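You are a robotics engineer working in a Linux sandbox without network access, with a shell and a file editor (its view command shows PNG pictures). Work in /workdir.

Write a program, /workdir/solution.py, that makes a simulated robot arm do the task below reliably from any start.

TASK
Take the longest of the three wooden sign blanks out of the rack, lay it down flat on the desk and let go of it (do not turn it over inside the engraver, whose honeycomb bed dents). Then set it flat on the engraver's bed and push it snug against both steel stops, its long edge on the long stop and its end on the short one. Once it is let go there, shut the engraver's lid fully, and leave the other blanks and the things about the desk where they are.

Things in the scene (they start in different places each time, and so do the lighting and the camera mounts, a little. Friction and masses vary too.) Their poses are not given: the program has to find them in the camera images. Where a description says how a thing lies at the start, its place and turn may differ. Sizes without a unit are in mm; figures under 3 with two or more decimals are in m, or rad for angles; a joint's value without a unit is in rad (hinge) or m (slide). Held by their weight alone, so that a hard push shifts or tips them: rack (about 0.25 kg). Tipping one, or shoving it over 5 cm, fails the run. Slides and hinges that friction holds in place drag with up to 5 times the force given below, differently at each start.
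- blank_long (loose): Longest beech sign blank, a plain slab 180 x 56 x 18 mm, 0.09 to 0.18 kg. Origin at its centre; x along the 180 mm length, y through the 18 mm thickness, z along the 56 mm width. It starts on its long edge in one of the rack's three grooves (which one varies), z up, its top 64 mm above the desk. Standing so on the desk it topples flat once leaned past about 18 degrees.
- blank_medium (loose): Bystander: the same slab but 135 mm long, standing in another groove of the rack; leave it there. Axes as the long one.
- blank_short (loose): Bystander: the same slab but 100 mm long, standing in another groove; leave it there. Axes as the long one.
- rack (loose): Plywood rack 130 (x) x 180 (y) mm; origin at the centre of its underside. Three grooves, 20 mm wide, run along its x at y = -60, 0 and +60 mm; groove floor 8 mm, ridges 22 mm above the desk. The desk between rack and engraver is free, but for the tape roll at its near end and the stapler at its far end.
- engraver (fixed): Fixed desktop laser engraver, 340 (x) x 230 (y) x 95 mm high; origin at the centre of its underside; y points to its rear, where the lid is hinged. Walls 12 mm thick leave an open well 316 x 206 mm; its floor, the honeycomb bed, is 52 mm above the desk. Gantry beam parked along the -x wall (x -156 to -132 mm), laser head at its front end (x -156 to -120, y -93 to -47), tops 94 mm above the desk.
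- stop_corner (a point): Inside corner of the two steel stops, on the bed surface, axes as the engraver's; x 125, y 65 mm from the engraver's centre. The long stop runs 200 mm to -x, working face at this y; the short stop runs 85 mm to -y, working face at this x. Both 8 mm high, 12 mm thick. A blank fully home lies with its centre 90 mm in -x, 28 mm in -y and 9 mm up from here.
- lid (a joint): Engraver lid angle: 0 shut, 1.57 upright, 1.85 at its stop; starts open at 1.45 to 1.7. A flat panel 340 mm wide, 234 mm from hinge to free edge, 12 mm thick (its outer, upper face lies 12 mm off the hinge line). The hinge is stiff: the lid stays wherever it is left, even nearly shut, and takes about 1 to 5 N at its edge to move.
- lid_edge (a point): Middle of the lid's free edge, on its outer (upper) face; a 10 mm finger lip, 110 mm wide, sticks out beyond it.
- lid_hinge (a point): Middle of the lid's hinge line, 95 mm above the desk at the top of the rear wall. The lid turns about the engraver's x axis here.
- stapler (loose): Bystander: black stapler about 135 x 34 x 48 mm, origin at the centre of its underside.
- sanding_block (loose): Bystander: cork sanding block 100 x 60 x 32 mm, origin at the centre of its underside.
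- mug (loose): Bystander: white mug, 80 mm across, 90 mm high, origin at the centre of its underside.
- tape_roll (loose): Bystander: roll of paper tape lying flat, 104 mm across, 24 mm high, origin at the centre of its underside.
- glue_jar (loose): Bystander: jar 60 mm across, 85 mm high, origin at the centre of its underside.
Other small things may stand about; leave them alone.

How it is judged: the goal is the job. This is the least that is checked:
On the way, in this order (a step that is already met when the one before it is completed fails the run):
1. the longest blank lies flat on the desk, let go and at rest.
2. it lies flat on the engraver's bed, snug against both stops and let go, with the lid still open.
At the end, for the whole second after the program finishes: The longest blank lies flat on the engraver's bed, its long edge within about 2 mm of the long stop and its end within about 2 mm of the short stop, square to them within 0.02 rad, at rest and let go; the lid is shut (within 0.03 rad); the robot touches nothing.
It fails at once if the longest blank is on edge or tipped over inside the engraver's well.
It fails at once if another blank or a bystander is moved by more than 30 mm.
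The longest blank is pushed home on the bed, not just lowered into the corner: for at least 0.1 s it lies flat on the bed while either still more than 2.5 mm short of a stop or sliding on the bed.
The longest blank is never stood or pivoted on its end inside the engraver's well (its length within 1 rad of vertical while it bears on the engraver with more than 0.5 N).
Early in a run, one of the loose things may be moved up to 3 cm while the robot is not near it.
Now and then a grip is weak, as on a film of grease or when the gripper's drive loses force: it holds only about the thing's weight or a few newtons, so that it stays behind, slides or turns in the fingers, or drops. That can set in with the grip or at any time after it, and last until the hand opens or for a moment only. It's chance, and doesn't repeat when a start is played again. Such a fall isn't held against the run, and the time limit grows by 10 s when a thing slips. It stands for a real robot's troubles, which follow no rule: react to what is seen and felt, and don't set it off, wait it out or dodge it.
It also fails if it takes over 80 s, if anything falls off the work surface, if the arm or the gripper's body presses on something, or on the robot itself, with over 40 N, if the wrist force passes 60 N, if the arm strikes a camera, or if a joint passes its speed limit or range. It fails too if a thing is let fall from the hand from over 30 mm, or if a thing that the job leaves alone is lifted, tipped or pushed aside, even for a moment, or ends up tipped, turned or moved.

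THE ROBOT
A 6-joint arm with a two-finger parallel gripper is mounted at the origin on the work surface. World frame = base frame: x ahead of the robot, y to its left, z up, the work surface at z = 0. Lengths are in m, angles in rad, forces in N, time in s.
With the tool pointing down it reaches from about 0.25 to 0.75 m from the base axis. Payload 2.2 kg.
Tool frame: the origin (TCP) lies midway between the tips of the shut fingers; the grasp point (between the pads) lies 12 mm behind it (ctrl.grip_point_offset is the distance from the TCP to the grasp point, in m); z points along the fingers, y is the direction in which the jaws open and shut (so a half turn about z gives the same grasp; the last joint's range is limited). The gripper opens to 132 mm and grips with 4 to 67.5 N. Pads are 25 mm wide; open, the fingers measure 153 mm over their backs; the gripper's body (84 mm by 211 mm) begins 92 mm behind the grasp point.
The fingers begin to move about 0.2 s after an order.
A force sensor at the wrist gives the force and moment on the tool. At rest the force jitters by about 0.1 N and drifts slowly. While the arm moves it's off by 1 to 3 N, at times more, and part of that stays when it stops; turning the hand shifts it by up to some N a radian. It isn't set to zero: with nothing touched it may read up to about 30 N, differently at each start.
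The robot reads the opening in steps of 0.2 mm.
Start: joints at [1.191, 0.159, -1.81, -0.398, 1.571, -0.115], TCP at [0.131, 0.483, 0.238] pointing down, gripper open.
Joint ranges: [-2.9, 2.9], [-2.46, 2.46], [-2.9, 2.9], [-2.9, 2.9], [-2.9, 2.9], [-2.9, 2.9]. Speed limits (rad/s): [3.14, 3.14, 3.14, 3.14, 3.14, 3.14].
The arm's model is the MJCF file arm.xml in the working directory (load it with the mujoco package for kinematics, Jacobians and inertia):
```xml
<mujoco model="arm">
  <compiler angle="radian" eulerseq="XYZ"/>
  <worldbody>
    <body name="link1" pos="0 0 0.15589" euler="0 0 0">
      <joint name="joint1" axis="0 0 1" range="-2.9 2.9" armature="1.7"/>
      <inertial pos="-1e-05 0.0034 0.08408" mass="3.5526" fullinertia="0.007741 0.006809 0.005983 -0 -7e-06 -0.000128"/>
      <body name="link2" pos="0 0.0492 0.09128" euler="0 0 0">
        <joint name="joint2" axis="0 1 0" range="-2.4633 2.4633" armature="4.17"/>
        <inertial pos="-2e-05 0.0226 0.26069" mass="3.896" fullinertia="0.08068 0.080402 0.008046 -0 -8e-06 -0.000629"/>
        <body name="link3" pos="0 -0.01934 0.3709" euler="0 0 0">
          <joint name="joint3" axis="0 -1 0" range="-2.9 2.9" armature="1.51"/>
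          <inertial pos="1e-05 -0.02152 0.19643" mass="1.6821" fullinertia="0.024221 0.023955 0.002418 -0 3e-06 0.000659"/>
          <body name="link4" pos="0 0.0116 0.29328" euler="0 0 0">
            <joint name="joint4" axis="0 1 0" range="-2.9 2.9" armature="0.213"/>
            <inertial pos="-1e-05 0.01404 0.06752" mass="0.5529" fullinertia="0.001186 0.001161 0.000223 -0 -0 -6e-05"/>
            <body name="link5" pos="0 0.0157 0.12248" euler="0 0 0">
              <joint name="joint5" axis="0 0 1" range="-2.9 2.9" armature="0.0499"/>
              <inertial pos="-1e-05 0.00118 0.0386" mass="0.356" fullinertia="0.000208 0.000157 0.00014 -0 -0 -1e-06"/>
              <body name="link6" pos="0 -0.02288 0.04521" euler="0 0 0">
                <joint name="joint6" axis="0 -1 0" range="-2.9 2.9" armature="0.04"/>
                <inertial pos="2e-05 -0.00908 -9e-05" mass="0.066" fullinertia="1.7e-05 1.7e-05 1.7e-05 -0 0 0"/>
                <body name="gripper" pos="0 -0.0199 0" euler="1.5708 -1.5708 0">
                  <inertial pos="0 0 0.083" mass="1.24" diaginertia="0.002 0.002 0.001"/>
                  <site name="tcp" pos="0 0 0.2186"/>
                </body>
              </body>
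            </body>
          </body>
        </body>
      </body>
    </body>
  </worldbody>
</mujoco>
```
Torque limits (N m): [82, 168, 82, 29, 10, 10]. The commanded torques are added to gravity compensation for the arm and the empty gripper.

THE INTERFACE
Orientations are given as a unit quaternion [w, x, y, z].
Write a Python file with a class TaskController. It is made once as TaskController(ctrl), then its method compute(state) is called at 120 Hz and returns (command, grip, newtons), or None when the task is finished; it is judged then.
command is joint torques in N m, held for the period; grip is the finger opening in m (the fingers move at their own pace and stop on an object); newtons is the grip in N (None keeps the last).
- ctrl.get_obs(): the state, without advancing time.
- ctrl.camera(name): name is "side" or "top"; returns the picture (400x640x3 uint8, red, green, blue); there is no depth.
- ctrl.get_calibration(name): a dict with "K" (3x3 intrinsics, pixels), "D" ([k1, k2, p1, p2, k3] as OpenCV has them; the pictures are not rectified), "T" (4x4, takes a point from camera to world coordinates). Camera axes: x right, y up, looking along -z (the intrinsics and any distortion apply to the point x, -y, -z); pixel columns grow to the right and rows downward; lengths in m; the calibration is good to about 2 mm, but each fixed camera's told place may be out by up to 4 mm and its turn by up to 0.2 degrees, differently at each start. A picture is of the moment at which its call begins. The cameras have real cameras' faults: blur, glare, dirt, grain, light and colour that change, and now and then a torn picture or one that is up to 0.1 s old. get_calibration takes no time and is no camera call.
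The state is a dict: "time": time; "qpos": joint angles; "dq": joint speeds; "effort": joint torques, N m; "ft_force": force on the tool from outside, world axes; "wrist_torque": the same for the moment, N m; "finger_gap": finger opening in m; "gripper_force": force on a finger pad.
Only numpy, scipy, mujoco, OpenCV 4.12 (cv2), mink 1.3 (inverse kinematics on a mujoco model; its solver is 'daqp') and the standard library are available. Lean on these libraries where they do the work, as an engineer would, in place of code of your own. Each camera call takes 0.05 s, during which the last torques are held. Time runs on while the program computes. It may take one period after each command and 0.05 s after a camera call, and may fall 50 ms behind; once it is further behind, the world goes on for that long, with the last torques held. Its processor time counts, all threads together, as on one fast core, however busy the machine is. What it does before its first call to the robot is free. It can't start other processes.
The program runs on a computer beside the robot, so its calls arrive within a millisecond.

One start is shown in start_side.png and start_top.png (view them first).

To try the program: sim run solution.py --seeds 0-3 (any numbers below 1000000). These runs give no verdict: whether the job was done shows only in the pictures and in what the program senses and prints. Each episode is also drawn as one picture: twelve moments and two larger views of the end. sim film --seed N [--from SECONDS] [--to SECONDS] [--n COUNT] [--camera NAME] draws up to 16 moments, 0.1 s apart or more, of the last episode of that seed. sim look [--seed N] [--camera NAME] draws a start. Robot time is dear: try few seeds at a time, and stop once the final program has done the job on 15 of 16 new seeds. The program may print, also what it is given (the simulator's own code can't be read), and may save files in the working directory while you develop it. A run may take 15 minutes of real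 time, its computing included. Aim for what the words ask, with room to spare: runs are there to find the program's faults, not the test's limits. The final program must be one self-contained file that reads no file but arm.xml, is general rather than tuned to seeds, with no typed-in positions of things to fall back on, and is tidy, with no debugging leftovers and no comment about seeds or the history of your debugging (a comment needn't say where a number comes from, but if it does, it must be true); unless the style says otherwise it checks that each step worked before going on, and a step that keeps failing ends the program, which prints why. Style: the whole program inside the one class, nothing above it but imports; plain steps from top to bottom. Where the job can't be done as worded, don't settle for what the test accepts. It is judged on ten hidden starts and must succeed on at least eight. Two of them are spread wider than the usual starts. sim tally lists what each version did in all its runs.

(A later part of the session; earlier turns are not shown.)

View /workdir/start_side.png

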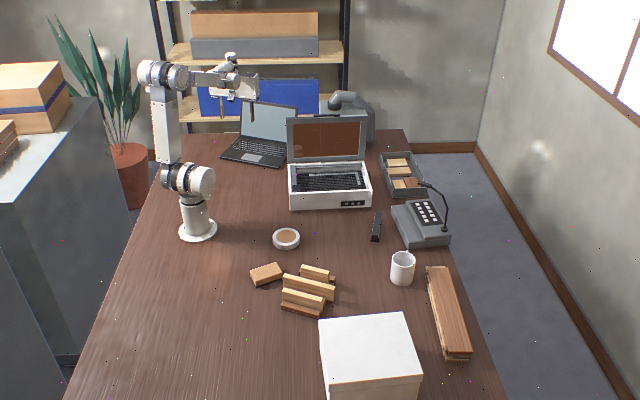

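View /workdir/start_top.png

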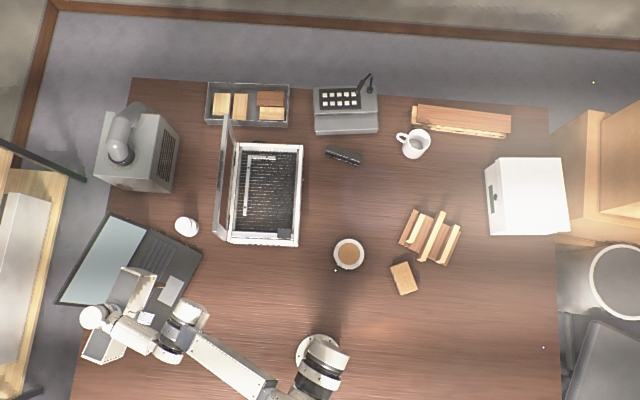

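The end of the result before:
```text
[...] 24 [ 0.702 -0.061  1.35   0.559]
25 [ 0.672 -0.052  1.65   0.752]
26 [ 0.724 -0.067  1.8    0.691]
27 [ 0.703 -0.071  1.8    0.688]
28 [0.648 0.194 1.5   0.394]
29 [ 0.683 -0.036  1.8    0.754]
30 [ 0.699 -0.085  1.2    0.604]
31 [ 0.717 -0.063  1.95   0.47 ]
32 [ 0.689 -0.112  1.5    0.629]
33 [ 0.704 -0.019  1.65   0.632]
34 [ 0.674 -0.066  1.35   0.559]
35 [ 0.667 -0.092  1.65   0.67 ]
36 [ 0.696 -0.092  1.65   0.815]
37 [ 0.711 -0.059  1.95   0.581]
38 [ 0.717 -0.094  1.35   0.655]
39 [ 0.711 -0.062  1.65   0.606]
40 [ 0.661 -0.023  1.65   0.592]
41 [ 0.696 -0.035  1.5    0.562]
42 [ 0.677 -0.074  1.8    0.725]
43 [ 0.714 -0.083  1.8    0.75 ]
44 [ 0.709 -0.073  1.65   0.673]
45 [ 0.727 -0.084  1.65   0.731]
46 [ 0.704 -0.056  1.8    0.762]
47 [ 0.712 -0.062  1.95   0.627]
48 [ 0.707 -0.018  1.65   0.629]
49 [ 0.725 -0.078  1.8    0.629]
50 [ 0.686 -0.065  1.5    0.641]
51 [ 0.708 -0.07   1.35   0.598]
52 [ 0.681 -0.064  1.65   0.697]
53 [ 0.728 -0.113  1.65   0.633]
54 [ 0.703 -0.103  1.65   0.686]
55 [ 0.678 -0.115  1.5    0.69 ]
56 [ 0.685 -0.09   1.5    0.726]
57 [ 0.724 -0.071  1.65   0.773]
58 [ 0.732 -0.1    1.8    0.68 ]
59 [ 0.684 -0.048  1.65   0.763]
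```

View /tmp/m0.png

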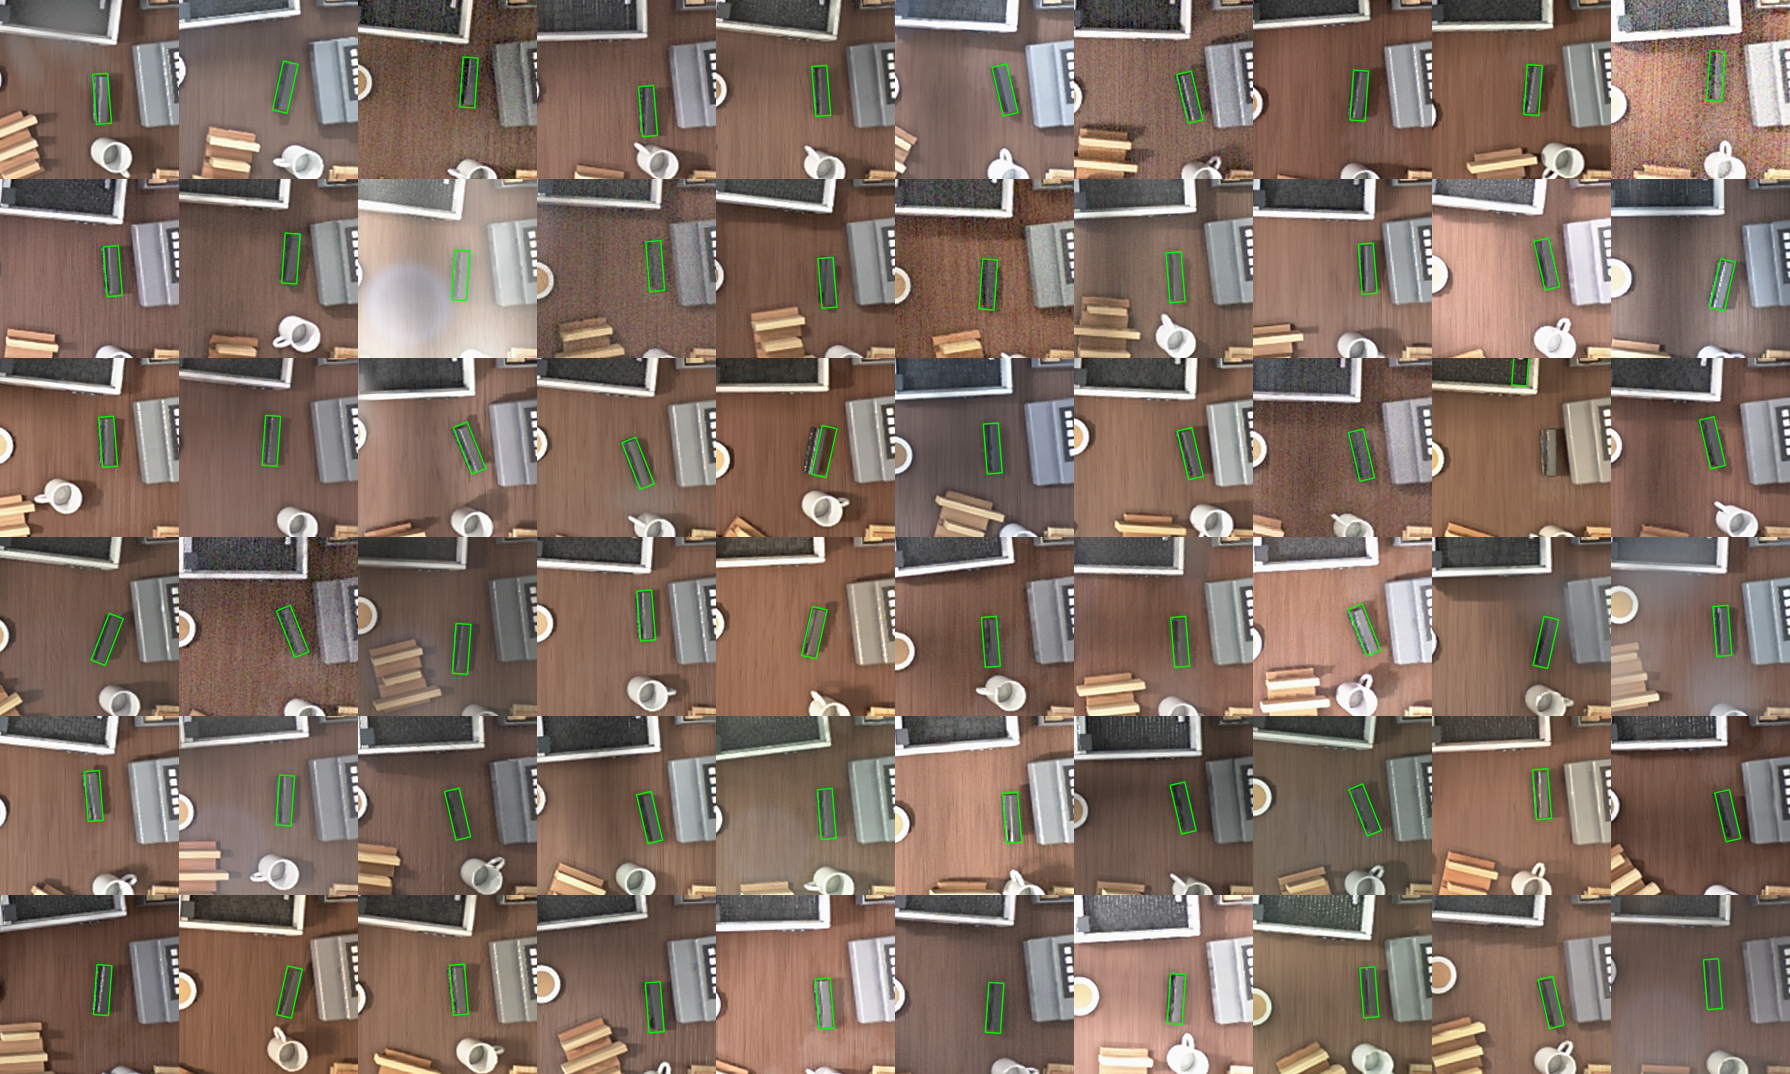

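```bash
cd /workdir; cat > solution.py <<'E'
from collections import deque
from itertools import permutations, product

import cv2
import mink
import mujoco
import numpy as np
from scipy.spatial.transform import Rotation, Slerp


class TaskController:
    """Moves the longest sign blank from its rack to the engraver's stops and shuts the lid.

    The steps are generators: each `yield` lets one control period pass.
    A pose on the desk is (x, y, yaw). A shape is a list of (height, polygons): the
    outlines of a thing's level faces, which show brighter than what is around them.
    """

    LENGTH, WIDTH, THICK = 0.180, 0.056, 0.018
    RACK_TOP = 0.064                    # top of a blank that stands in the rack
    GROOVES = (-0.060, 0.0, 0.060)
    BED, RIM = 0.052, 0.095             # heights of the engraver's bed and walls
    HOME = np.array([0.035, 0.037])     # centre of a blank that is home, engraver frame
    SET_DOWN = np.array([0.015, -0.024])  # far enough forward for the hand to clear the lid
    HINGE_Y, LID_THICK = 0.115, 0.012

    PAD_HALF_WIDTH, FINGER_THICK = 0.0125, 0.0105
    EDGE_DEPTH = 0.023                  # how far the fingertips reach down a standing blank
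    TIP_CLEARANCE = 0.003               # fingertips above the surface beside a flat blank
    LEAN = 0.50                         # well past the lean at which a blank topples
    GRIP = 35.0
    PUSH = 9.0
    CARRY = 0.118                       # underside of a carried blank, above walls and mug
    PARK = np.array([0.28, 0.0, 0.27])  # from here the arm hides nothing that matters

    PERIOD = 1 / 120
    TORQUE_LIMIT = np.array([82, 168, 82, 29, 10, 10])
    TRIES = 4

    class Retry(Exception):
        """One try at a step went wrong; the step may be tried again."""

    class GiveUp(Exception):
        """The job cannot go on."""

    def __init__(self, ctrl):
        cv2.setNumThreads(1)
        self.ctrl = ctrl
        self.model = mujoco.MjModel.from_xml_path("arm.xml")
        self.model.opt.gravity[:] = 0   # the robot compensates gravity itself
        self.data = mujoco.MjData(self.model)
        self.ik = mink.Configuration(self.model)
        self.ik_task = mink.FrameTask("tcp", "site", position_cost=1.0, orientation_cost=0.3)
        self.ik_limits = [mink.ConfigurationLimit(self.model),
                          mink.VelocityLimit(self.model, {f"joint{i}": 2.4 for i in range(1, 7)})]
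        self.calibration = {name: ctrl.get_calibration(name) for name in ("top", "side")}
        self.forces = deque(maxlen=12)
        self.force_zero = np.zeros(3)
        self.gap, self.grip = 0.132, self.GRIP
        self.held_width = None
        self.limp = True
        self.steps = self.job()

    def compute(self, state):
        self.sense(state)
        try:
            next(self.steps)
        except StopIteration:
            return None
        except self.GiveUp as reason:
            print(f"Stopping: {reason}")
            return None
        return self.servo(), self.gap, self.grip

    # ------------------------------------------------------------------ the job

    def job(self):
        yield from self.attempt("find the engraver", self.survey)
        yield from self.attempt("lay the blank flat on the desk", self.lay_flat)
        yield from self.attempt("set the blank on the bed", self.set_on_bed)
        yield from self.attempt("push the blank home", self.push_home)
        yield from self.attempt("shut the lid", self.shut_lid)
        print("Done: the blank is home and the lid is shut.")

    def attempt(self, name, step):
        for _ in range(self.TRIES):
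            try:
                yield from step()
                return
            except self.Retry as reason:
                print(f"{self.time:.1f} s, trying to {name}: {reason}")
                yield from self.back_off()
        raise self.GiveUp(f"could not {name} in {self.TRIES} tries")

    def back_off(self):
        """Let go of whatever is in the hand, and rise clear of it."""
        self.held_width = None
        self.goal, self.goal_turn = self.tcp.copy(), self.tcp_turn
        yield from self.set_gap(min(self.state["finger_gap"] + 0.012, 0.132))
        yield from self.rise(max(self.tcp[2], 0.16), limit=45.0)
        self.blank = None

    def survey(self):
        yield from self.look()
        self.find_engraver()
        self.blank = None
        self.taken_from = None

    def lay_flat(self):
        if self.blank is None:
            yield from self.look_for_blank()
        if self.resting in ("rack", "edge"):
            spot = self.choose_spot()
            yield from self.take_standing_blank()
            yield from self.stand_on_desk(spot)
            yield from self.tip_over(spot)
            yield from self.look_for_blank()
        if self.resting != "flat":
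            raise self.Retry("the blank is not lying flat on the desk")

    def take_standing_blank(self):
        top = self.RACK_TOP if self.resting == "rack" else self.WIDTH
        self.gap = 0.052
        yield from self.move([*self.blank[:2], top + 0.07], self.downward(self.blank[2]))
        if self.resting == "rack":
            yield from self.follow_rack()
        yield from self.lower_open_hand(top - self.EDGE_DEPTH)
        yield from self.grasp(self.THICK)
        self.taken_from = self.blank
        yield from self.move(self.goal + [0, 0, 0.02], speed=0.08, limit=12.0)
        yield from self.rise(self.CARRY + self.WIDTH - self.EDGE_DEPTH)

    def follow_rack(self):
        """The rack may have been moved since it was seen; the side camera sees under the hand."""
        yield from self.look(["side"])
        seen, score = self.refine("side", self.rack_shape, self.rack_in_side, span=0.045, turn=0.3)
        if np.linalg.norm((seen - self.rack_in_side) * [1, 1, 0.1]) > 0.005:
            raise self.Retry("the rack has been moved")

    def stand_on_desk(self, spot):
        """Stand the blank on the desk and grip it afresh, so its place in the hand is known."""
        yield from self.move([*spot[:2], self.goal[2]], self.downward(spot[2]))
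        height = self.WIDTH - self.EDGE_DEPTH
        yield from self.set_down(height)
        yield from self.release(self.THICK + 0.008)
        yield from self.move([*spot[:2], height])
        yield from self.grasp(self.THICK)

    def tip_over(self, spot):
        """Lean the blank on its lower edge, then let it sink on the opening finger."""
        along = np.array([np.cos(spot[2]), np.sin(spot[2]), 0])
        outward = np.cross(along, [0, 0, 1])
        start, upright = self.goal.copy(), self.goal_turn
        edge = start * [1, 1, 0] + outward * self.THICK / 2

        def leaning(s):
            lean = Rotation.from_rotvec(along * self.LEAN * s)
            return edge + lean.apply(start - edge), lean * upright

        yield from self.follow(leaning, 1.0)
        yield from self.release(0.090, speed=0.07)
        yield from self.move(self.goal + outward * 0.02, speed=0.04)
        yield from self.wait(0.2)
        yield from self.move(self.goal + [0, 0, 0.12], upright)

    def set_on_bed(self):
        if self.blank is None:
            yield from self.look_for_blank()
        if self.resting == "edge":
            yield from self.lay_flat()
        if self.resting == "flat":
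            yield from self.take_flat_blank()
            above = self.on_engraver(*self.SET_DOWN, self.goal[2])
            yield from self.move(above, self.downward(self.engraver[2]))
            yield from self.set_down(self.BED + self.TIP_CLEARANCE)
            yield from self.release(self.WIDTH + 0.014)
            yield from self.rise(self.RIM + 0.03)
            yield from self.look_for_blank()
        if self.resting != "bed":
            raise self.Retry("the blank is not lying on the bed")

    def take_flat_blank(self):
        self.gap = self.WIDTH + 0.030
        yield from self.move([*self.blank[:2], self.CARRY], self.downward(self.blank[2]))
        yield from self.lower_open_hand(self.TIP_CLEARANCE)
        yield from self.grasp(self.WIDTH)
        yield from self.rise(self.CARRY + self.TIP_CLEARANCE)

    def push_home(self):
        """Push to the long stop, along it to the short stop, and square up on the long stop."""
        if self.blank is None:
            yield from self.set_on_bed()
        x, y = self.local(self.engraver, self.blank[:2])
        front = self.WIDTH / 2 + self.PAD_HALF_WIDTH
        end = self.LENGTH / 2 + self.FINGER_THICK
        square = self.downward(self.engraver[2] + np.pi / 2)
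        clear_of_lid = Rotation.from_rotvec(self.engraver_axis(0) * 0.12) * square
        self.gap = 0.0
        first = yield from self.push([x, y - front - 0.010], 1, self.HOME[1] - front, square)
        yield from self.push([x - end - 0.014, self.HOME[1]], 0, self.HOME[0] - end, clear_of_lid)
        second = yield from self.push([self.HOME[0], first - 0.010], 1, self.HOME[1] - front, square)
        if abs(second - first) > 0.0015:
            raise self.Retry("the blank did not meet the long stop at the same place twice")

    def push(self, start, axis, expected, turn):
        """Push along an engraver axis until the blank stops; returns where the fingers ended."""
        direction = self.engraver_axis(axis)
        over = self.BED + self.THICK + 0.012 if self.goal[2] < self.RIM else self.RIM + 0.03
        yield from self.rise(over)
        yield from self.move(self.on_engraver(*start, over), turn)
        yield from self.lower_open_hand(self.BED + self.TIP_CLEARANCE + 0.001)
        travel = expected - start[axis]
        stopped = False
        if travel > 0.025:
            stopped = yield from self.probe(direction, travel - 0.012, 0.06, self.PUSH)
        if not stopped:
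            stopped = yield from self.probe(direction, 0.04, 0.02, self.PUSH, tare=False)
        yield from self.wait(0.15)
        reached = self.local(self.engraver, self.tcp[:2])[axis]
        yield from self.move(self.goal - direction * 0.007, limit=45.0)
        if not stopped or abs(reached - expected) > 0.012:
            raise self.Retry(f"a push ended {1000 * (reached - expected):.0f} mm from the stop")
        return reached

    def shut_lid(self):
        """Reach behind the lid, sweep it down with the shut fingers and press it on the rim."""
        radius, x, widest, nearly_shut = 0.208, -0.085, 1.92, 0.07
        turn = self.downward(self.engraver[2] + np.pi / 2)

        def on_lid(angle):
            y = self.HINGE_Y - radius * np.cos(angle) + self.LID_THICK * np.sin(angle)
            z = self.RIM + radius * np.sin(angle) + self.LID_THICK * np.cos(angle)
            return self.on_engraver(x, y + self.PAD_HALF_WIDTH, z)

        self.gap = 0.0
        over_lid = 0.375
        yield from self.rise(self.RIM + 0.03)
        yield from self.move(self.on_engraver(x, -0.06, over_lid), turn)
        yield from self.move([*on_lid(widest)[:2], over_lid])
        yield from self.move(on_lid(widest))
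        yield from self.follow(lambda s: (on_lid(widest + s * (nearly_shut - widest)), turn), 4.0, limit=45.0)
        drag = -self.force[2] * -1
        pressed = yield from self.probe(np.array([0, 0, -1.0]), 0.03, 0.02, min(max(drag, 0) + 12.0, 42.0), tare=False)
        angle = (self.tcp[2] - self.RIM - self.LID_THICK) / radius
        yield from self.rise(self.RIM + 0.08, limit=55.0)
        yield from self.wait(0.2)
        if not pressed or abs(angle) > 0.015:
            raise self.Retry(f"the lid was left at {angle:.3f} rad")

    # ------------------------------------------------------------------ handling

    def lower_open_hand(self, height):
        yield from self.set_gap(self.gap)
        yield from self.tare()
        yield from self.move([*self.goal[:2], height], speed=0.15, limit=8.0)

    def grasp(self, width):
        """Close gently, giving way to the first finger that touches, then grip."""
        yield from self.tare()
        jaw_axis = self.goal_turn.apply([0, 1, 0])
        self.grip = 8.0
        self.gap = min(self.gap, width + 0.022)
        deadline = self.time + 2.0
        while self.gap > width - 0.016 and self.time < deadline:
            self.gap -= 0.035 * self.PERIOD
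            sideways = self.force @ jaw_axis
            excess = sideways - np.clip(sideways, -0.5, 0.5)
            self.goal = self.goal + jaw_axis * np.clip(0.008 * excess, -0.02, 0.02) * self.PERIOD
            yield
        self.gap, self.grip = 0.0, self.GRIP
        yield from self.wait(0.35)
        if abs(self.state["finger_gap"] - width) > 0.004:
            raise self.Retry(f"the fingers closed to {1000 * self.state['finger_gap']:.0f} mm")
        self.held_width = width

    def set_down(self, height):
        """Lower the blank until it touches; `height` is where the hand should then be."""
        down = np.array([0, 0, -1.0])
        touched = yield from self.probe(down, self.goal[2] - height - 0.012, 0.09, 6.0)
        if not touched:
            touched = yield from self.probe(down, 0.014, 0.02, 4.0, tare=False)

    def release(self, gap, speed=0.1):
        self.held_width = None
        self.gap = self.state["finger_gap"]
        while self.gap < gap:
            self.gap = min(self.gap + speed * self.PERIOD, gap)
            yield
        yield from self.set_gap(gap)

    def set_gap(self, gap):
        self.gap = gap
        deadline = self.time + 1.5
        while abs(self.state["finger_gap"] - gap) > 0.002 and self.time < deadline:
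            yield

    def choose_spot(self):
        """The pose in front of the engraver with most room for standing and tipping the blank."""
        c, s = np.cos(self.LEAN), np.sin(self.LEAN)
        blank = [(x, y, 0.0) for x in np.linspace(-0.09, 0.09, 9) for y in (0.009, -0.028, -0.065)]
        fingers = [(x, y, 0.0) for x in (-0.013, 0.013) for y in (0.04, -0.095)]
        body = [(x, y * c - z * s - out, y * s + z * c) for x in (-0.042, 0, 0.042) for out in (0.0, 0.03)
                for y, z in ((-0.106, 0.137), (-0.106, 0.18), (-0.05, 0.137), (0.106, 0.137))]
        points = np.array(blank + fingers + body)
        offsets = np.array(list(product(np.arange(-0.12, 0.121, 0.01), np.arange(-0.30, -0.15, 0.01))))
        centres = self.place(self.engraver, offsets)
        best, best_merit = None, -np.inf
        for turn in np.arange(-0.6, 0.61, 0.15):
            yaw = self.engraver[2] + turn
            swept = centres[:, None] + self.place([0, 0, yaw], points[:, :2])
            room = np.full(len(centres), 0.035)
            for pose, half_size, rounding, height in self.obstacles:
                outside = np.maximum(np.abs(self.local(pose, swept)) - half_size, 0)
                apart = np.maximum(np.linalg.norm(outside, axis=-1) - rounding, points[:, 2] - height)
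                room = np.minimum(room, apart.min(axis=1))
            merit = room - 0.01 * abs(turn) - 0.03 * np.linalg.norm(offsets - [0, -0.20], axis=1)
            i = merit.argmax()
            if merit[i] > best_merit:
                best, best_merit, self.room = np.append(centres[i], yaw), merit[i], room[i]
        if self.room < 0.005:
            raise self.Retry("there is no room on the desk to lay the blank down")
        return best

    # ------------------------------------------------------------------ motion

    def sense(self, state):
        self.state, self.time = state, state["time"]
        self.data.qpos[:], self.data.qvel[:] = state["qpos"], state["dq"]
        mujoco.mj_forward(self.model, self.data)
        self.tcp = self.data.site("tcp").xpos.copy()
        self.tcp_turn = Rotation.from_matrix(self.data.site("tcp").xmat.reshape(3, 3))
        self.forces.append(np.array(state["ft_force"]))
        self.force = np.mean(list(self.forces)[-2:], axis=0) - self.force_zero

    def servo(self):
        """Joint torques that track (goal, goal_turn): inverse kinematics, then computed torque."""
        q, dq = self.state["qpos"], self.state["dq"]
        if self.limp:
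            self.ik.update(q)
            self.speed, self.integral = np.zeros(6), np.zeros(6)
            return np.zeros(6)
        target = mink.SE3.from_rotation_and_translation(
            mink.SO3(self.goal_turn.as_quat(scalar_first=True)), self.goal)
        self.ik_task.set_target(target)
        speed = mink.solve_ik(self.ik, [self.ik_task], self.PERIOD, "daqp", damping=1e-6, limits=self.ik_limits)
        error = self.ik.q - q
        acceleration = np.clip((speed - self.speed) / self.PERIOD, -12, 12)
        self.ik.integrate_inplace(speed, self.PERIOD)
        self.speed = speed
        omega = np.array([25, 25, 25, 30, 35, 40])
        wanted = acceleration + omega ** 2 * error + 1.7 * omega * (speed - dq)
        torque = np.zeros(6)
        mujoco.mj_mulM(self.model, self.data, torque, wanted)
        stiffness = np.array([1800, 3000, 1400, 300, 150, 60])
        bound = np.array([5, 6, 5, 2, 1.2, 1])
        self.integral = np.clip(self.integral + 5 * stiffness * error * self.PERIOD, -bound, bound)
        return np.clip(torque + self.data.qfrc_bias + self.integral, -self.TORQUE_LIMIT, self.TORQUE_LIMIT)

    def wait(self, seconds):
        end = self.time + seconds
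        while self.time < end:
            yield

    def tare(self):
        yield from self.wait(0.12)
        self.force_zero = np.mean(list(self.forces)[-6:], axis=0)
        self.force = np.zeros(3)

    def check_grip(self):
        if self.held_width and abs(self.state["finger_gap"] - self.held_width) > 0.006:
            raise self.Retry("the blank slipped out of the fingers")

    def follow(self, path, seconds, limit=25.0):
        """Track path(s), s from 0 to 1, with a minimum-jerk profile; stop on an unplanned force."""
        for t in np.linspace(0, 1, int(seconds / self.PERIOD) + 1)[1:]:
            self.goal, self.goal_turn = path(t ** 3 * (10 - 15 * t + 6 * t * t))
            yield
            self.check_grip()
            if np.linalg.norm(self.force) > limit:
                raise self.Retry(f"the hand met {np.linalg.norm(self.force):.0f} N on its way")

    def move(self, position, turn=None, speed=0.35, limit=25.0):
        start, shift = self.goal.copy(), np.array(position) - self.goal
        turn = self.goal_turn if turn is None else turn
        turning = Slerp([0, 1], Rotation.concatenate([self.goal_turn, turn]))
        distance, angle = np.linalg.norm(shift), (turn * self.goal_turn.inv()).magnitude()
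        seconds = max(distance / speed, np.sqrt(distance / 0.35), angle / 1.0, np.sqrt(angle / 1.5), 0.1)
        yield from self.follow(lambda s: (start + s * shift, turning(min(s, 1.0))), seconds, limit)

    def rise(self, height, limit=25.0):
        if height > self.goal[2] + 0.001:
            yield from self.move([*self.goal[:2], height], limit=limit)

    def probe(self, direction, distance, speed, newtons, tare=True):
        """Advance until the hand meets `newtons` of resistance; returns whether it did."""
        if tare:
            yield from self.tare()
        travelled, pace = 0.0, 0.0
        while travelled < distance:
            if -self.force @ direction > newtons:
                return True
            pace = min(pace + 0.6 * self.PERIOD, speed, 0.015 + np.sqrt(1.2 * (distance - travelled)))
            travelled += pace * self.PERIOD
            self.goal = self.goal + direction * pace * self.PERIOD
            yield
            self.check_grip()
        return False

    # ------------------------------------------------------------------ vision

    def look(self, cameras=("top", "side")):
        """With the arm at rest and the hand empty, take the median of three pictures a camera."""
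        if not self.limp:
            yield from self.wait(0.15)
        self.limp = True
        yield
        self.colour = {name: np.float32(np.median([self.ctrl.camera(name) for _ in range(3)], axis=0))
                       for name in cameras}
        self.pictures = {name: rgb @ np.float32([0.2, 0.5, 0.3]) for name, rgb in self.colour.items()}
        yield from self.resume()

    def resume(self):
        yield

    def look_for_blank(self):
        if self.taken_from is None and self.tcp[1] > 0.3:
            yield from self.wake()
            yield from self.tare()
        yield from self.wake()
        yield from self.move(self.PARK, self.downward(0.0))
        yield from self.look()
        if self.taken_from is None:
            self.find_rack()
            self.find_bystanders()
        else:
            self.find_moved_blank()
        yield from self.wake()

    def wake(self):
        if self.limp:
            yield
            self.limp = False
            self.goal, self.goal_turn = self.tcp.copy(), self.tcp_turn

    def find_engraver(self):
        stops = np.array([[-75, 65], [125, 65], [125, -20], [137, -20], [137, 77], [-75, 77]]) / 1000
        shape = [(self.BED + 0.008, [stops]),
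                 (self.RIM, [self.rectangle(0.340, 0.230), self.rectangle(0.316, 0.206)])]
        rough, _ = self.search(shape, np.array([0.5, 0, 0]), 0.45, np.arange(-0.8, 0.8, 0.05))
        self.engraver, score = self.refine("top", shape[:1], rough)
        if score < 0.6:
            raise self.Retry("the steel stops cannot be seen")
        in_side, _ = self.refine("side", shape, self.engraver, span=0.024)
        self.side_offset = in_side[:2] - self.engraver[:2]

    def find_rack(self):
        """Find three parallel blank tops, then the order of lengths that fits them best."""
        lengths = (self.LENGTH, 0.135, 0.100)
        shape = [(self.RACK_TOP, [self.rectangle(lengths[1], self.THICK, 0, y) for y in self.GROOVES])]
        rough, score = self.search(shape, np.array([0.45, 0, 0]), 0.5, np.arange(-np.pi / 2, np.pi / 2, 0.075))
        fit, found, racks = np.zeros((3, 3)), {}, {}
        for camera in self.pictures:
            racks[camera], _ = self.refine(camera, shape, rough)
            for g, k in product(range(3), range(3)):
                groove = np.append(self.place(racks[camera], [0, self.GROOVES[g]]), racks[camera][2])
                scores = self.match(camera, self.blank_shape(self.RACK_TOP, self.THICK, lengths[k]), groove, 0.04, [0.0], 0.002)
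                middle = scores.shape[1] // 2
                scores[:, :middle - 1] = scores[:, middle + 2:] = -1
                found[camera, g, k], quality = self.peak(scores, groove, [0.0], 0.002)
                fit[g, k] += quality * (lengths[k] + self.THICK)
        ranking = sorted(((fit[range(3), order].sum(), order) for order in permutations(range(3))), reverse=True)
        total, order = ranking[0]
        g = order.index(0)
        if score < 0.5 or total - max(t for t, other in ranking if other[g] != 0) < 0.02:
            raise self.Retry("the longest blank cannot be told from the others")
        self.blank, self.resting = 0.75 * found["top", g, 0] + 0.25 * found["side", g, 0], "rack"
        self.rack, self.rack_in_side = racks["top"], racks["side"]
        self.rack_shape = [(self.RACK_TOP, [
            self.rectangle(lengths[k], self.THICK, *self.local(racks["side"], found["side", i, k][:2]))
            for i, k in enumerate(order)])]
        self.in_rack = self.blank

    def find_bystanders(self):
        """List the things around the free desk as (pose, half size, rounding, height)."""
        between = np.append(self.place(self.engraver, [0, -0.30]), self.engraver[2])
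        tape, _ = self.search([(0.024, [self.circle(0.052), self.circle(0.038)])], between, 0.3, [0.0])
        mug, _ = self.search([(0.090, [self.circle(0.040), self.circle(0.034)])], between, 0.35, [0.0])
        for name, rgb in self.colour.items():   # the stapler is less red than the desk
            red = np.uint8(np.clip(cv2.blur(rgb @ np.float32([1, -0.3, -0.3]), (3, 3)), 0, 255))
            self.pictures[name] = -np.float32(np.minimum(red, cv2.medianBlur(red, 41)))
        far_end = np.append(self.place(between, [0.12, 0]), between[2])
        stapler, _ = self.search([(0.024, [self.rectangle(0.140, 0.042)])], far_end, 0.16, np.arange(0, np.pi, 0.15))
        self.obstacles = [(self.engraver, [0.170, 0.115], 0.0, self.RIM),
                          (self.rack, [0.075, 0.090], 0.0, self.RACK_TOP),
                          (tape, [0, 0], 0.052, 0.024),
                          (mug, [0, 0], 0.070, 0.090),
                          (stapler, [0.070, 0.022], 0.0, 0.048)]

    def find_moved_blank(self):
        """Find the long blank after it has been handled, and how it rests."""
        turns = np.arange(-np.pi / 2, np.pi / 2, 0.075)
        around = np.append(self.last_held[:2], 0.0)
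        ways = {"flat": (self.THICK, self.WIDTH), "edge": (self.WIDTH, self.THICK),
                "bed": (self.BED + self.THICK, self.WIDTH)}
        found = []
        for resting, (height, width) in ways.items():
            shape = self.blank_shape(height, width)
            rough, _ = self.search(shape, around, 0.12, turns)
            pose, top = self.refine("top", shape, rough, span=0.008)
            _, side = self.refine("side", shape, pose + [*self.side_offset, 0], span=0.006, turn=0.02)
            found.append((top + side, resting, pose, top, side))
        self.found = found
        score, self.resting, self.blank = max(found, key=lambda f: f[0])[:3]

    def search(self, shape, pose, span, turns, step=0.004):
        """Best pose of a shape in both cameras, which may disagree by a centimetre."""
        top = self.match("top", shape, pose, span, turns, step)
        side = self.match("side", shape, pose, span, turns, step)
        slack = np.ones((2 * round(0.012 / step) + 1,) * 2, np.uint8)
        side = np.array([cv2.dilate(scores, slack) for scores in side])
        return self.peak(0.6 * top + 0.4 * side, pose, turns, step)

    def refine(self, camera, shape, pose, span=0.016, turn=0.06, step=0.0015):
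        turns = np.linspace(-turn, turn, 13)
        return self.peak(self.match(camera, shape, pose, span, turns, step), pose, turns, step)

    def match(self, camera, shape, pose, span, turns, step):
        """Score every turn and shift of a shape about a pose: near 1 if its whole outline shows."""
        reach = round(span / step)
        scores = np.zeros((len(turns), 2 * reach + 1, 2 * reach + 1), np.float32)
        outline = 0.0
        for height, polygons in shape:
            half = int(max(np.linalg.norm(p, axis=1).max() for p in polygons) / step) + 2
            size = 2 * half + 1
            edges = self.edge_map(camera, pose, height, half + reach, step)
            outline += sum(cv2.arcLength(np.float32(p), True) for p in polygons) / step
            for i, turn in enumerate(turns):
                corners = [(self.place([0, 0, turn], p) / step + half) * 4 + 1.5 for p in polygons]
                mask = cv2.fillPoly(np.zeros((4 * size, 4 * size), np.uint8),
                                    [np.int32(np.round(16 * c)) for c in corners], 255, shift=4)
                mask = np.float32(cv2.resize(mask, (size, size), interpolation=cv2.INTER_AREA)) / 255
                scores[i] += cv2.matchTemplate(edges, mask, cv2.TM_CCORR)
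        return scores / outline

    def edge_map(self, camera, pose, height, half, step):
        """Plan view of a level plane; its sum over an area is the inward brightening at the outline.

        The gradient is scaled by the contrast around it, so glare and dim light matter little.
        """
        axis = np.arange(-half, half + 1) * step
        xy = self.place(pose, np.stack(np.meshgrid(axis, axis), axis=-1))
        plan = cv2.remap(self.pictures[camera], self.project(camera, xy, height), None,
                         cv2.INTER_LINEAR, borderMode=cv2.BORDER_REPLICATE)
        plan = cv2.GaussianBlur(plan, (0, 0), 0.0015 / step)
        gx, gy = cv2.Sobel(plan, -1, 1, 0), cv2.Sobel(plan, -1, 0, 1)
        size = cv2.magnitude(gx, gy)
        near, wide = max(int(0.007 / step) | 1, 3), int(0.05 / step) | 1
        contrast = cv2.magnitude(cv2.blur(size, (near, near)), cv2.blur(size, (wide, wide)) + 3000 * step)
        return -(cv2.Sobel(gx / contrast, -1, 1, 0) + cv2.Sobel(gy / contrast, -1, 0, 1)) / 8

    def project(self, camera, xy, height):
        """Pixels of points on a level plane; on large grids this is far quicker than cv2.projectPoints."""
        K, (k1, k2, p1, p2, k3), T = (self.calibration[camera][key] for key in "KDT")
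        seen = (np.dstack([xy, np.full(xy.shape[:2], height)]) - T[:3, 3]) @ T[:3, :3]
        x, y = -seen[..., 0] / seen[..., 2], seen[..., 1] / seen[..., 2]
        r2 = x * x + y * y
        radial = 1 + r2 * (k1 + r2 * (k2 + r2 * k3))
        u = x * radial + 2 * p1 * x * y + p2 * (r2 + 2 * x * x)
        v = y * radial + 2 * p2 * x * y + p1 * (r2 + 2 * y * y)
        return np.float32(np.dstack([K[0, 0] * u + K[0, 2], K[1, 1] * v + K[1, 2]]))

    def peak(self, scores, pose, turns, step):
        i, row, column = np.unravel_index(scores.argmax(), scores.shape)
        shift = (np.array([column, row]) - scores.shape[1] // 2) * step
        return np.append(self.place(pose, shift), pose[2] + turns[i]), float(scores.max())

    # ------------------------------------------------------------------ geometry

    def blank_shape(self, height, width, length=LENGTH):
        return [(height, [self.rectangle(length, width)])]

    def on_engraver(self, x, y, z):
        return np.append(self.place(self.engraver, [x, y]), z)

    def engraver_axis(self, axis):
        return Rotation.from_euler("z", self.engraver[2]).as_matrix()[:, axis]

    @staticmethod
    def downward(yaw):
        """The hand pointing down, its jaws opening square to the direction `yaw`."""
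        return Rotation.from_euler("xz", [np.pi, yaw])

    @staticmethod
    def place(pose, points):
        c, s = np.cos(pose[2]), np.sin(pose[2])
        return np.asarray(points) @ np.array([[c, s], [-s, c]]) + pose[:2]

    @staticmethod
    def local(pose, points):
        c, s = np.cos(pose[2]), np.sin(pose[2])
        return (np.asarray(points) - pose[:2]) @ np.array([[c, -s], [s, c]])

    @staticmethod
    def rectangle(length, width, x=0.0, y=0.0):
        return np.array([[-1, -1], [1, -1], [1, 1], [-1, 1]]) * [length / 2, width / 2] + [x, y]

    @staticmethod
    def circle(radius):
        angles = np.linspace(0, 2 * np.pi, 32, endpoint=False)
        return radius * np.c_[np.cos(angles), np.sin(angles)]
E
python3 - <<'E'
s=open('/workdir/solution.py').read()
s=s.replace('''            raise self.Retry("the rack has been moved")
''','''            raise self.Retry("the rack has been moved")
        yield from self.wake()
''')
s=s.replace('''    def check_grip(self):
''','''    def check_grip(self):
        if self.held_width:
            self.last_held = self.tcp
''')
s=s.replace('''        """Let go of whatever is in the hand, and rise clear of it."""
''','''        """Let go of whatever is in the hand, and rise clear of it."""
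        yield from self.wake()
''')
open('/workdir/solution.py','w').write(s)
E
cat > dev/wrap.py <<'E'

import pickle, time as _time, os, inspect
np.set_printoptions(precision=4, suppress=True, linewidth=200)
_Base = TaskController
class TaskController(_Base):
    def __init__(self, ctrl):
        super().__init__(ctrl); self.log=[]; self.looks=[]; self.phase=None
    def stack(self):
        g=self.steps; n=[]
        while g is not None and hasattr(g,'gi_code'):
            n.append(g.gi_code.co_name); g=g.gi_yieldfrom
        return '/'.join(n[2:])
    def look(self,*a,**k):
        yield from super().look(*a,**k)
        self.looks.append((self.time,{n:np.uint8(v) for n,v in self.colour.items()}))
    def find_moved_blank(self):
        try: super().find_moved_blank()
        finally: print('  found %.1f'%self.time,[(f[1],f[2].round(3).tolist(),[round(x,2) for x in f[3:]]) for f in getattr(self,'found',[])])
    def choose_spot(self):
        s=super().choose_spot(); print('  spot',s,'room',round(getattr(self,'room',0),3),'blank',self.blank,'eng',self.engraver); return s
    def push(self,start,axis,expected,turn):
        r=yield from super().push(start,axis,expected,turn); print('  push',axis,'%.1f'%(1000*(r-expected)),end=''); return r
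    def compute(self, st):
        t0=_time.process_time()
        try: r=super().compute(st)
        except Exception:
            import traceback; traceback.print_exc(); print(traceback.format_exc()); r=None
        if r is None:
            f='/workdir/logs/%s.pkl'%('%.5f'%self.calibration['top']['T'][0,3])
            pickle.dump(dict(log=self.log,looks=self.looks,cal=self.calibration,eng=getattr(self,'engraver',None)),open(f,'wb')); print('  end %.1f'%self.time,f)
        else:
            self.log.append(dict(st,tcp=self.tcp,goal=getattr(self,'goal',self.tcp).copy(),qr=self.ik.q.copy(),vr=self.speed,f=self.force,tau=r[0],gap=r[1],ph=self.stack(),cpu=_time.process_time()-t0,I=self.integral))
        return r
E
mkdir -p logs; cat > dev/go.sh <<'E'
cd /workdir; cat solution.py dev/wrap.py > dev/dbg.py; sim run dev/dbg.py --seeds $1
E
cat > dev/show.py <<'E'
import pickle,sys,numpy as np,itertools
np.set_printoptions(precision=1,suppress=True,linewidth=220)
L=pickle.load(open('/workdir/logs/%s.pkl'%sys.argv[1],'rb'))['log']
if len(sys.argv)==2:
  for ph,g in itertools.groupby(L,key=lambda r:r['ph']):
    g=list(g);e=np.array([r['goal']-r['tcp'] for r in g])*1000;f=np.array([r['f'] for r in g]);r=g[-1]
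    print('%5.2f %-62s'%(g[0]['time'],ph[-62:]),'tcp',r['tcp']*1000,'e',e[-1],'emax %.1f'%np.linalg.norm(e,axis=1).max(),'f',f[-1],'fmax %.1f'%np.linalg.norm(f,axis=1).max(),'gap %.1f gf %.1f cpu %.1f'%(r['finger_gap']*1000,r['gripper_force'],1000*np.median([x['cpu'] for x in g])))
else:
  a,b,k=float(sys.argv[2]),float(sys.argv[3]),int(sys.argv[4])
  for r in [r for r in L if a<=r['time']<=b][::k]:
    print('%5.2f'%r['time'],r['ph'][-30:],r['tcp']*1000,'e',(r['goal']-r['tcp'])*1000,'f',r['f'],'m',r['wrist_torque']*100,'gap %.1f/%.1f gf %.1f'%(r['finger_gap']*1000,r['gap']*1000,r['gripper_force']),'tau',r['tau'])
E
bash dev/go.sh 0
```

```text
seed 0: ran (52.75 s, 0.94 s of it while the program computed)
  peaks (forces smoothed over 0.04 s; joint_speed as a share of its limit): {'wrist_N': 17.76, 'joint_speed': 0.7}
  printed:
      spot [0.5319 0.019  0.18  ] room 0.028 blank [ 0.4061 -0.1621  0.3892] eng [ 0.5447  0.2088 -0.12  ]
    11.1 s, trying to lay the blank flat on the desk: the hand met 30 N on its way
      found 13.3 [('flat', [0.453, 0.134, -0.126], [0.55, 0.53]), ('edge', [0.534, 0.022, 0.184], [1.12, 0.95]), ('bed', [0.448, 0.13, -0.136], [0.58, 0.52])]
      spot [0.5319 0.019  0.18  ] room 0.028 blank [0.5343 0.0216 0.1842] eng [ 0.5447  0.2088 -0.12  ]
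      found 25.5 [('flat', [0.538, -0.015, 0.184], [1.21, 1.08]), ('edge', [0.591, 0.095, -0.096], [0.84, 0.29]), ('bed', [0.527, -0.014, 0.184], [1.16, 0.15])]
      found 34.1 [('flat', [0.573, 0.191, -0.136], [0.98, 0.27]), ('edge', [0.567, 0.28, -0.126], [0.81, 0.79]), ('bed', [0.557, 0.185, -0.126], [1.19, 0.97])]
      push 1 -0.9  push 0 -4.2  push 1 -1.0Done: the blank is home and the lid is shut.
      end 51.2 /workdir/logs/0.22461.pkl
seed 0 drawn, picture: /workdir/pics/film_61_0.png
1 run
```

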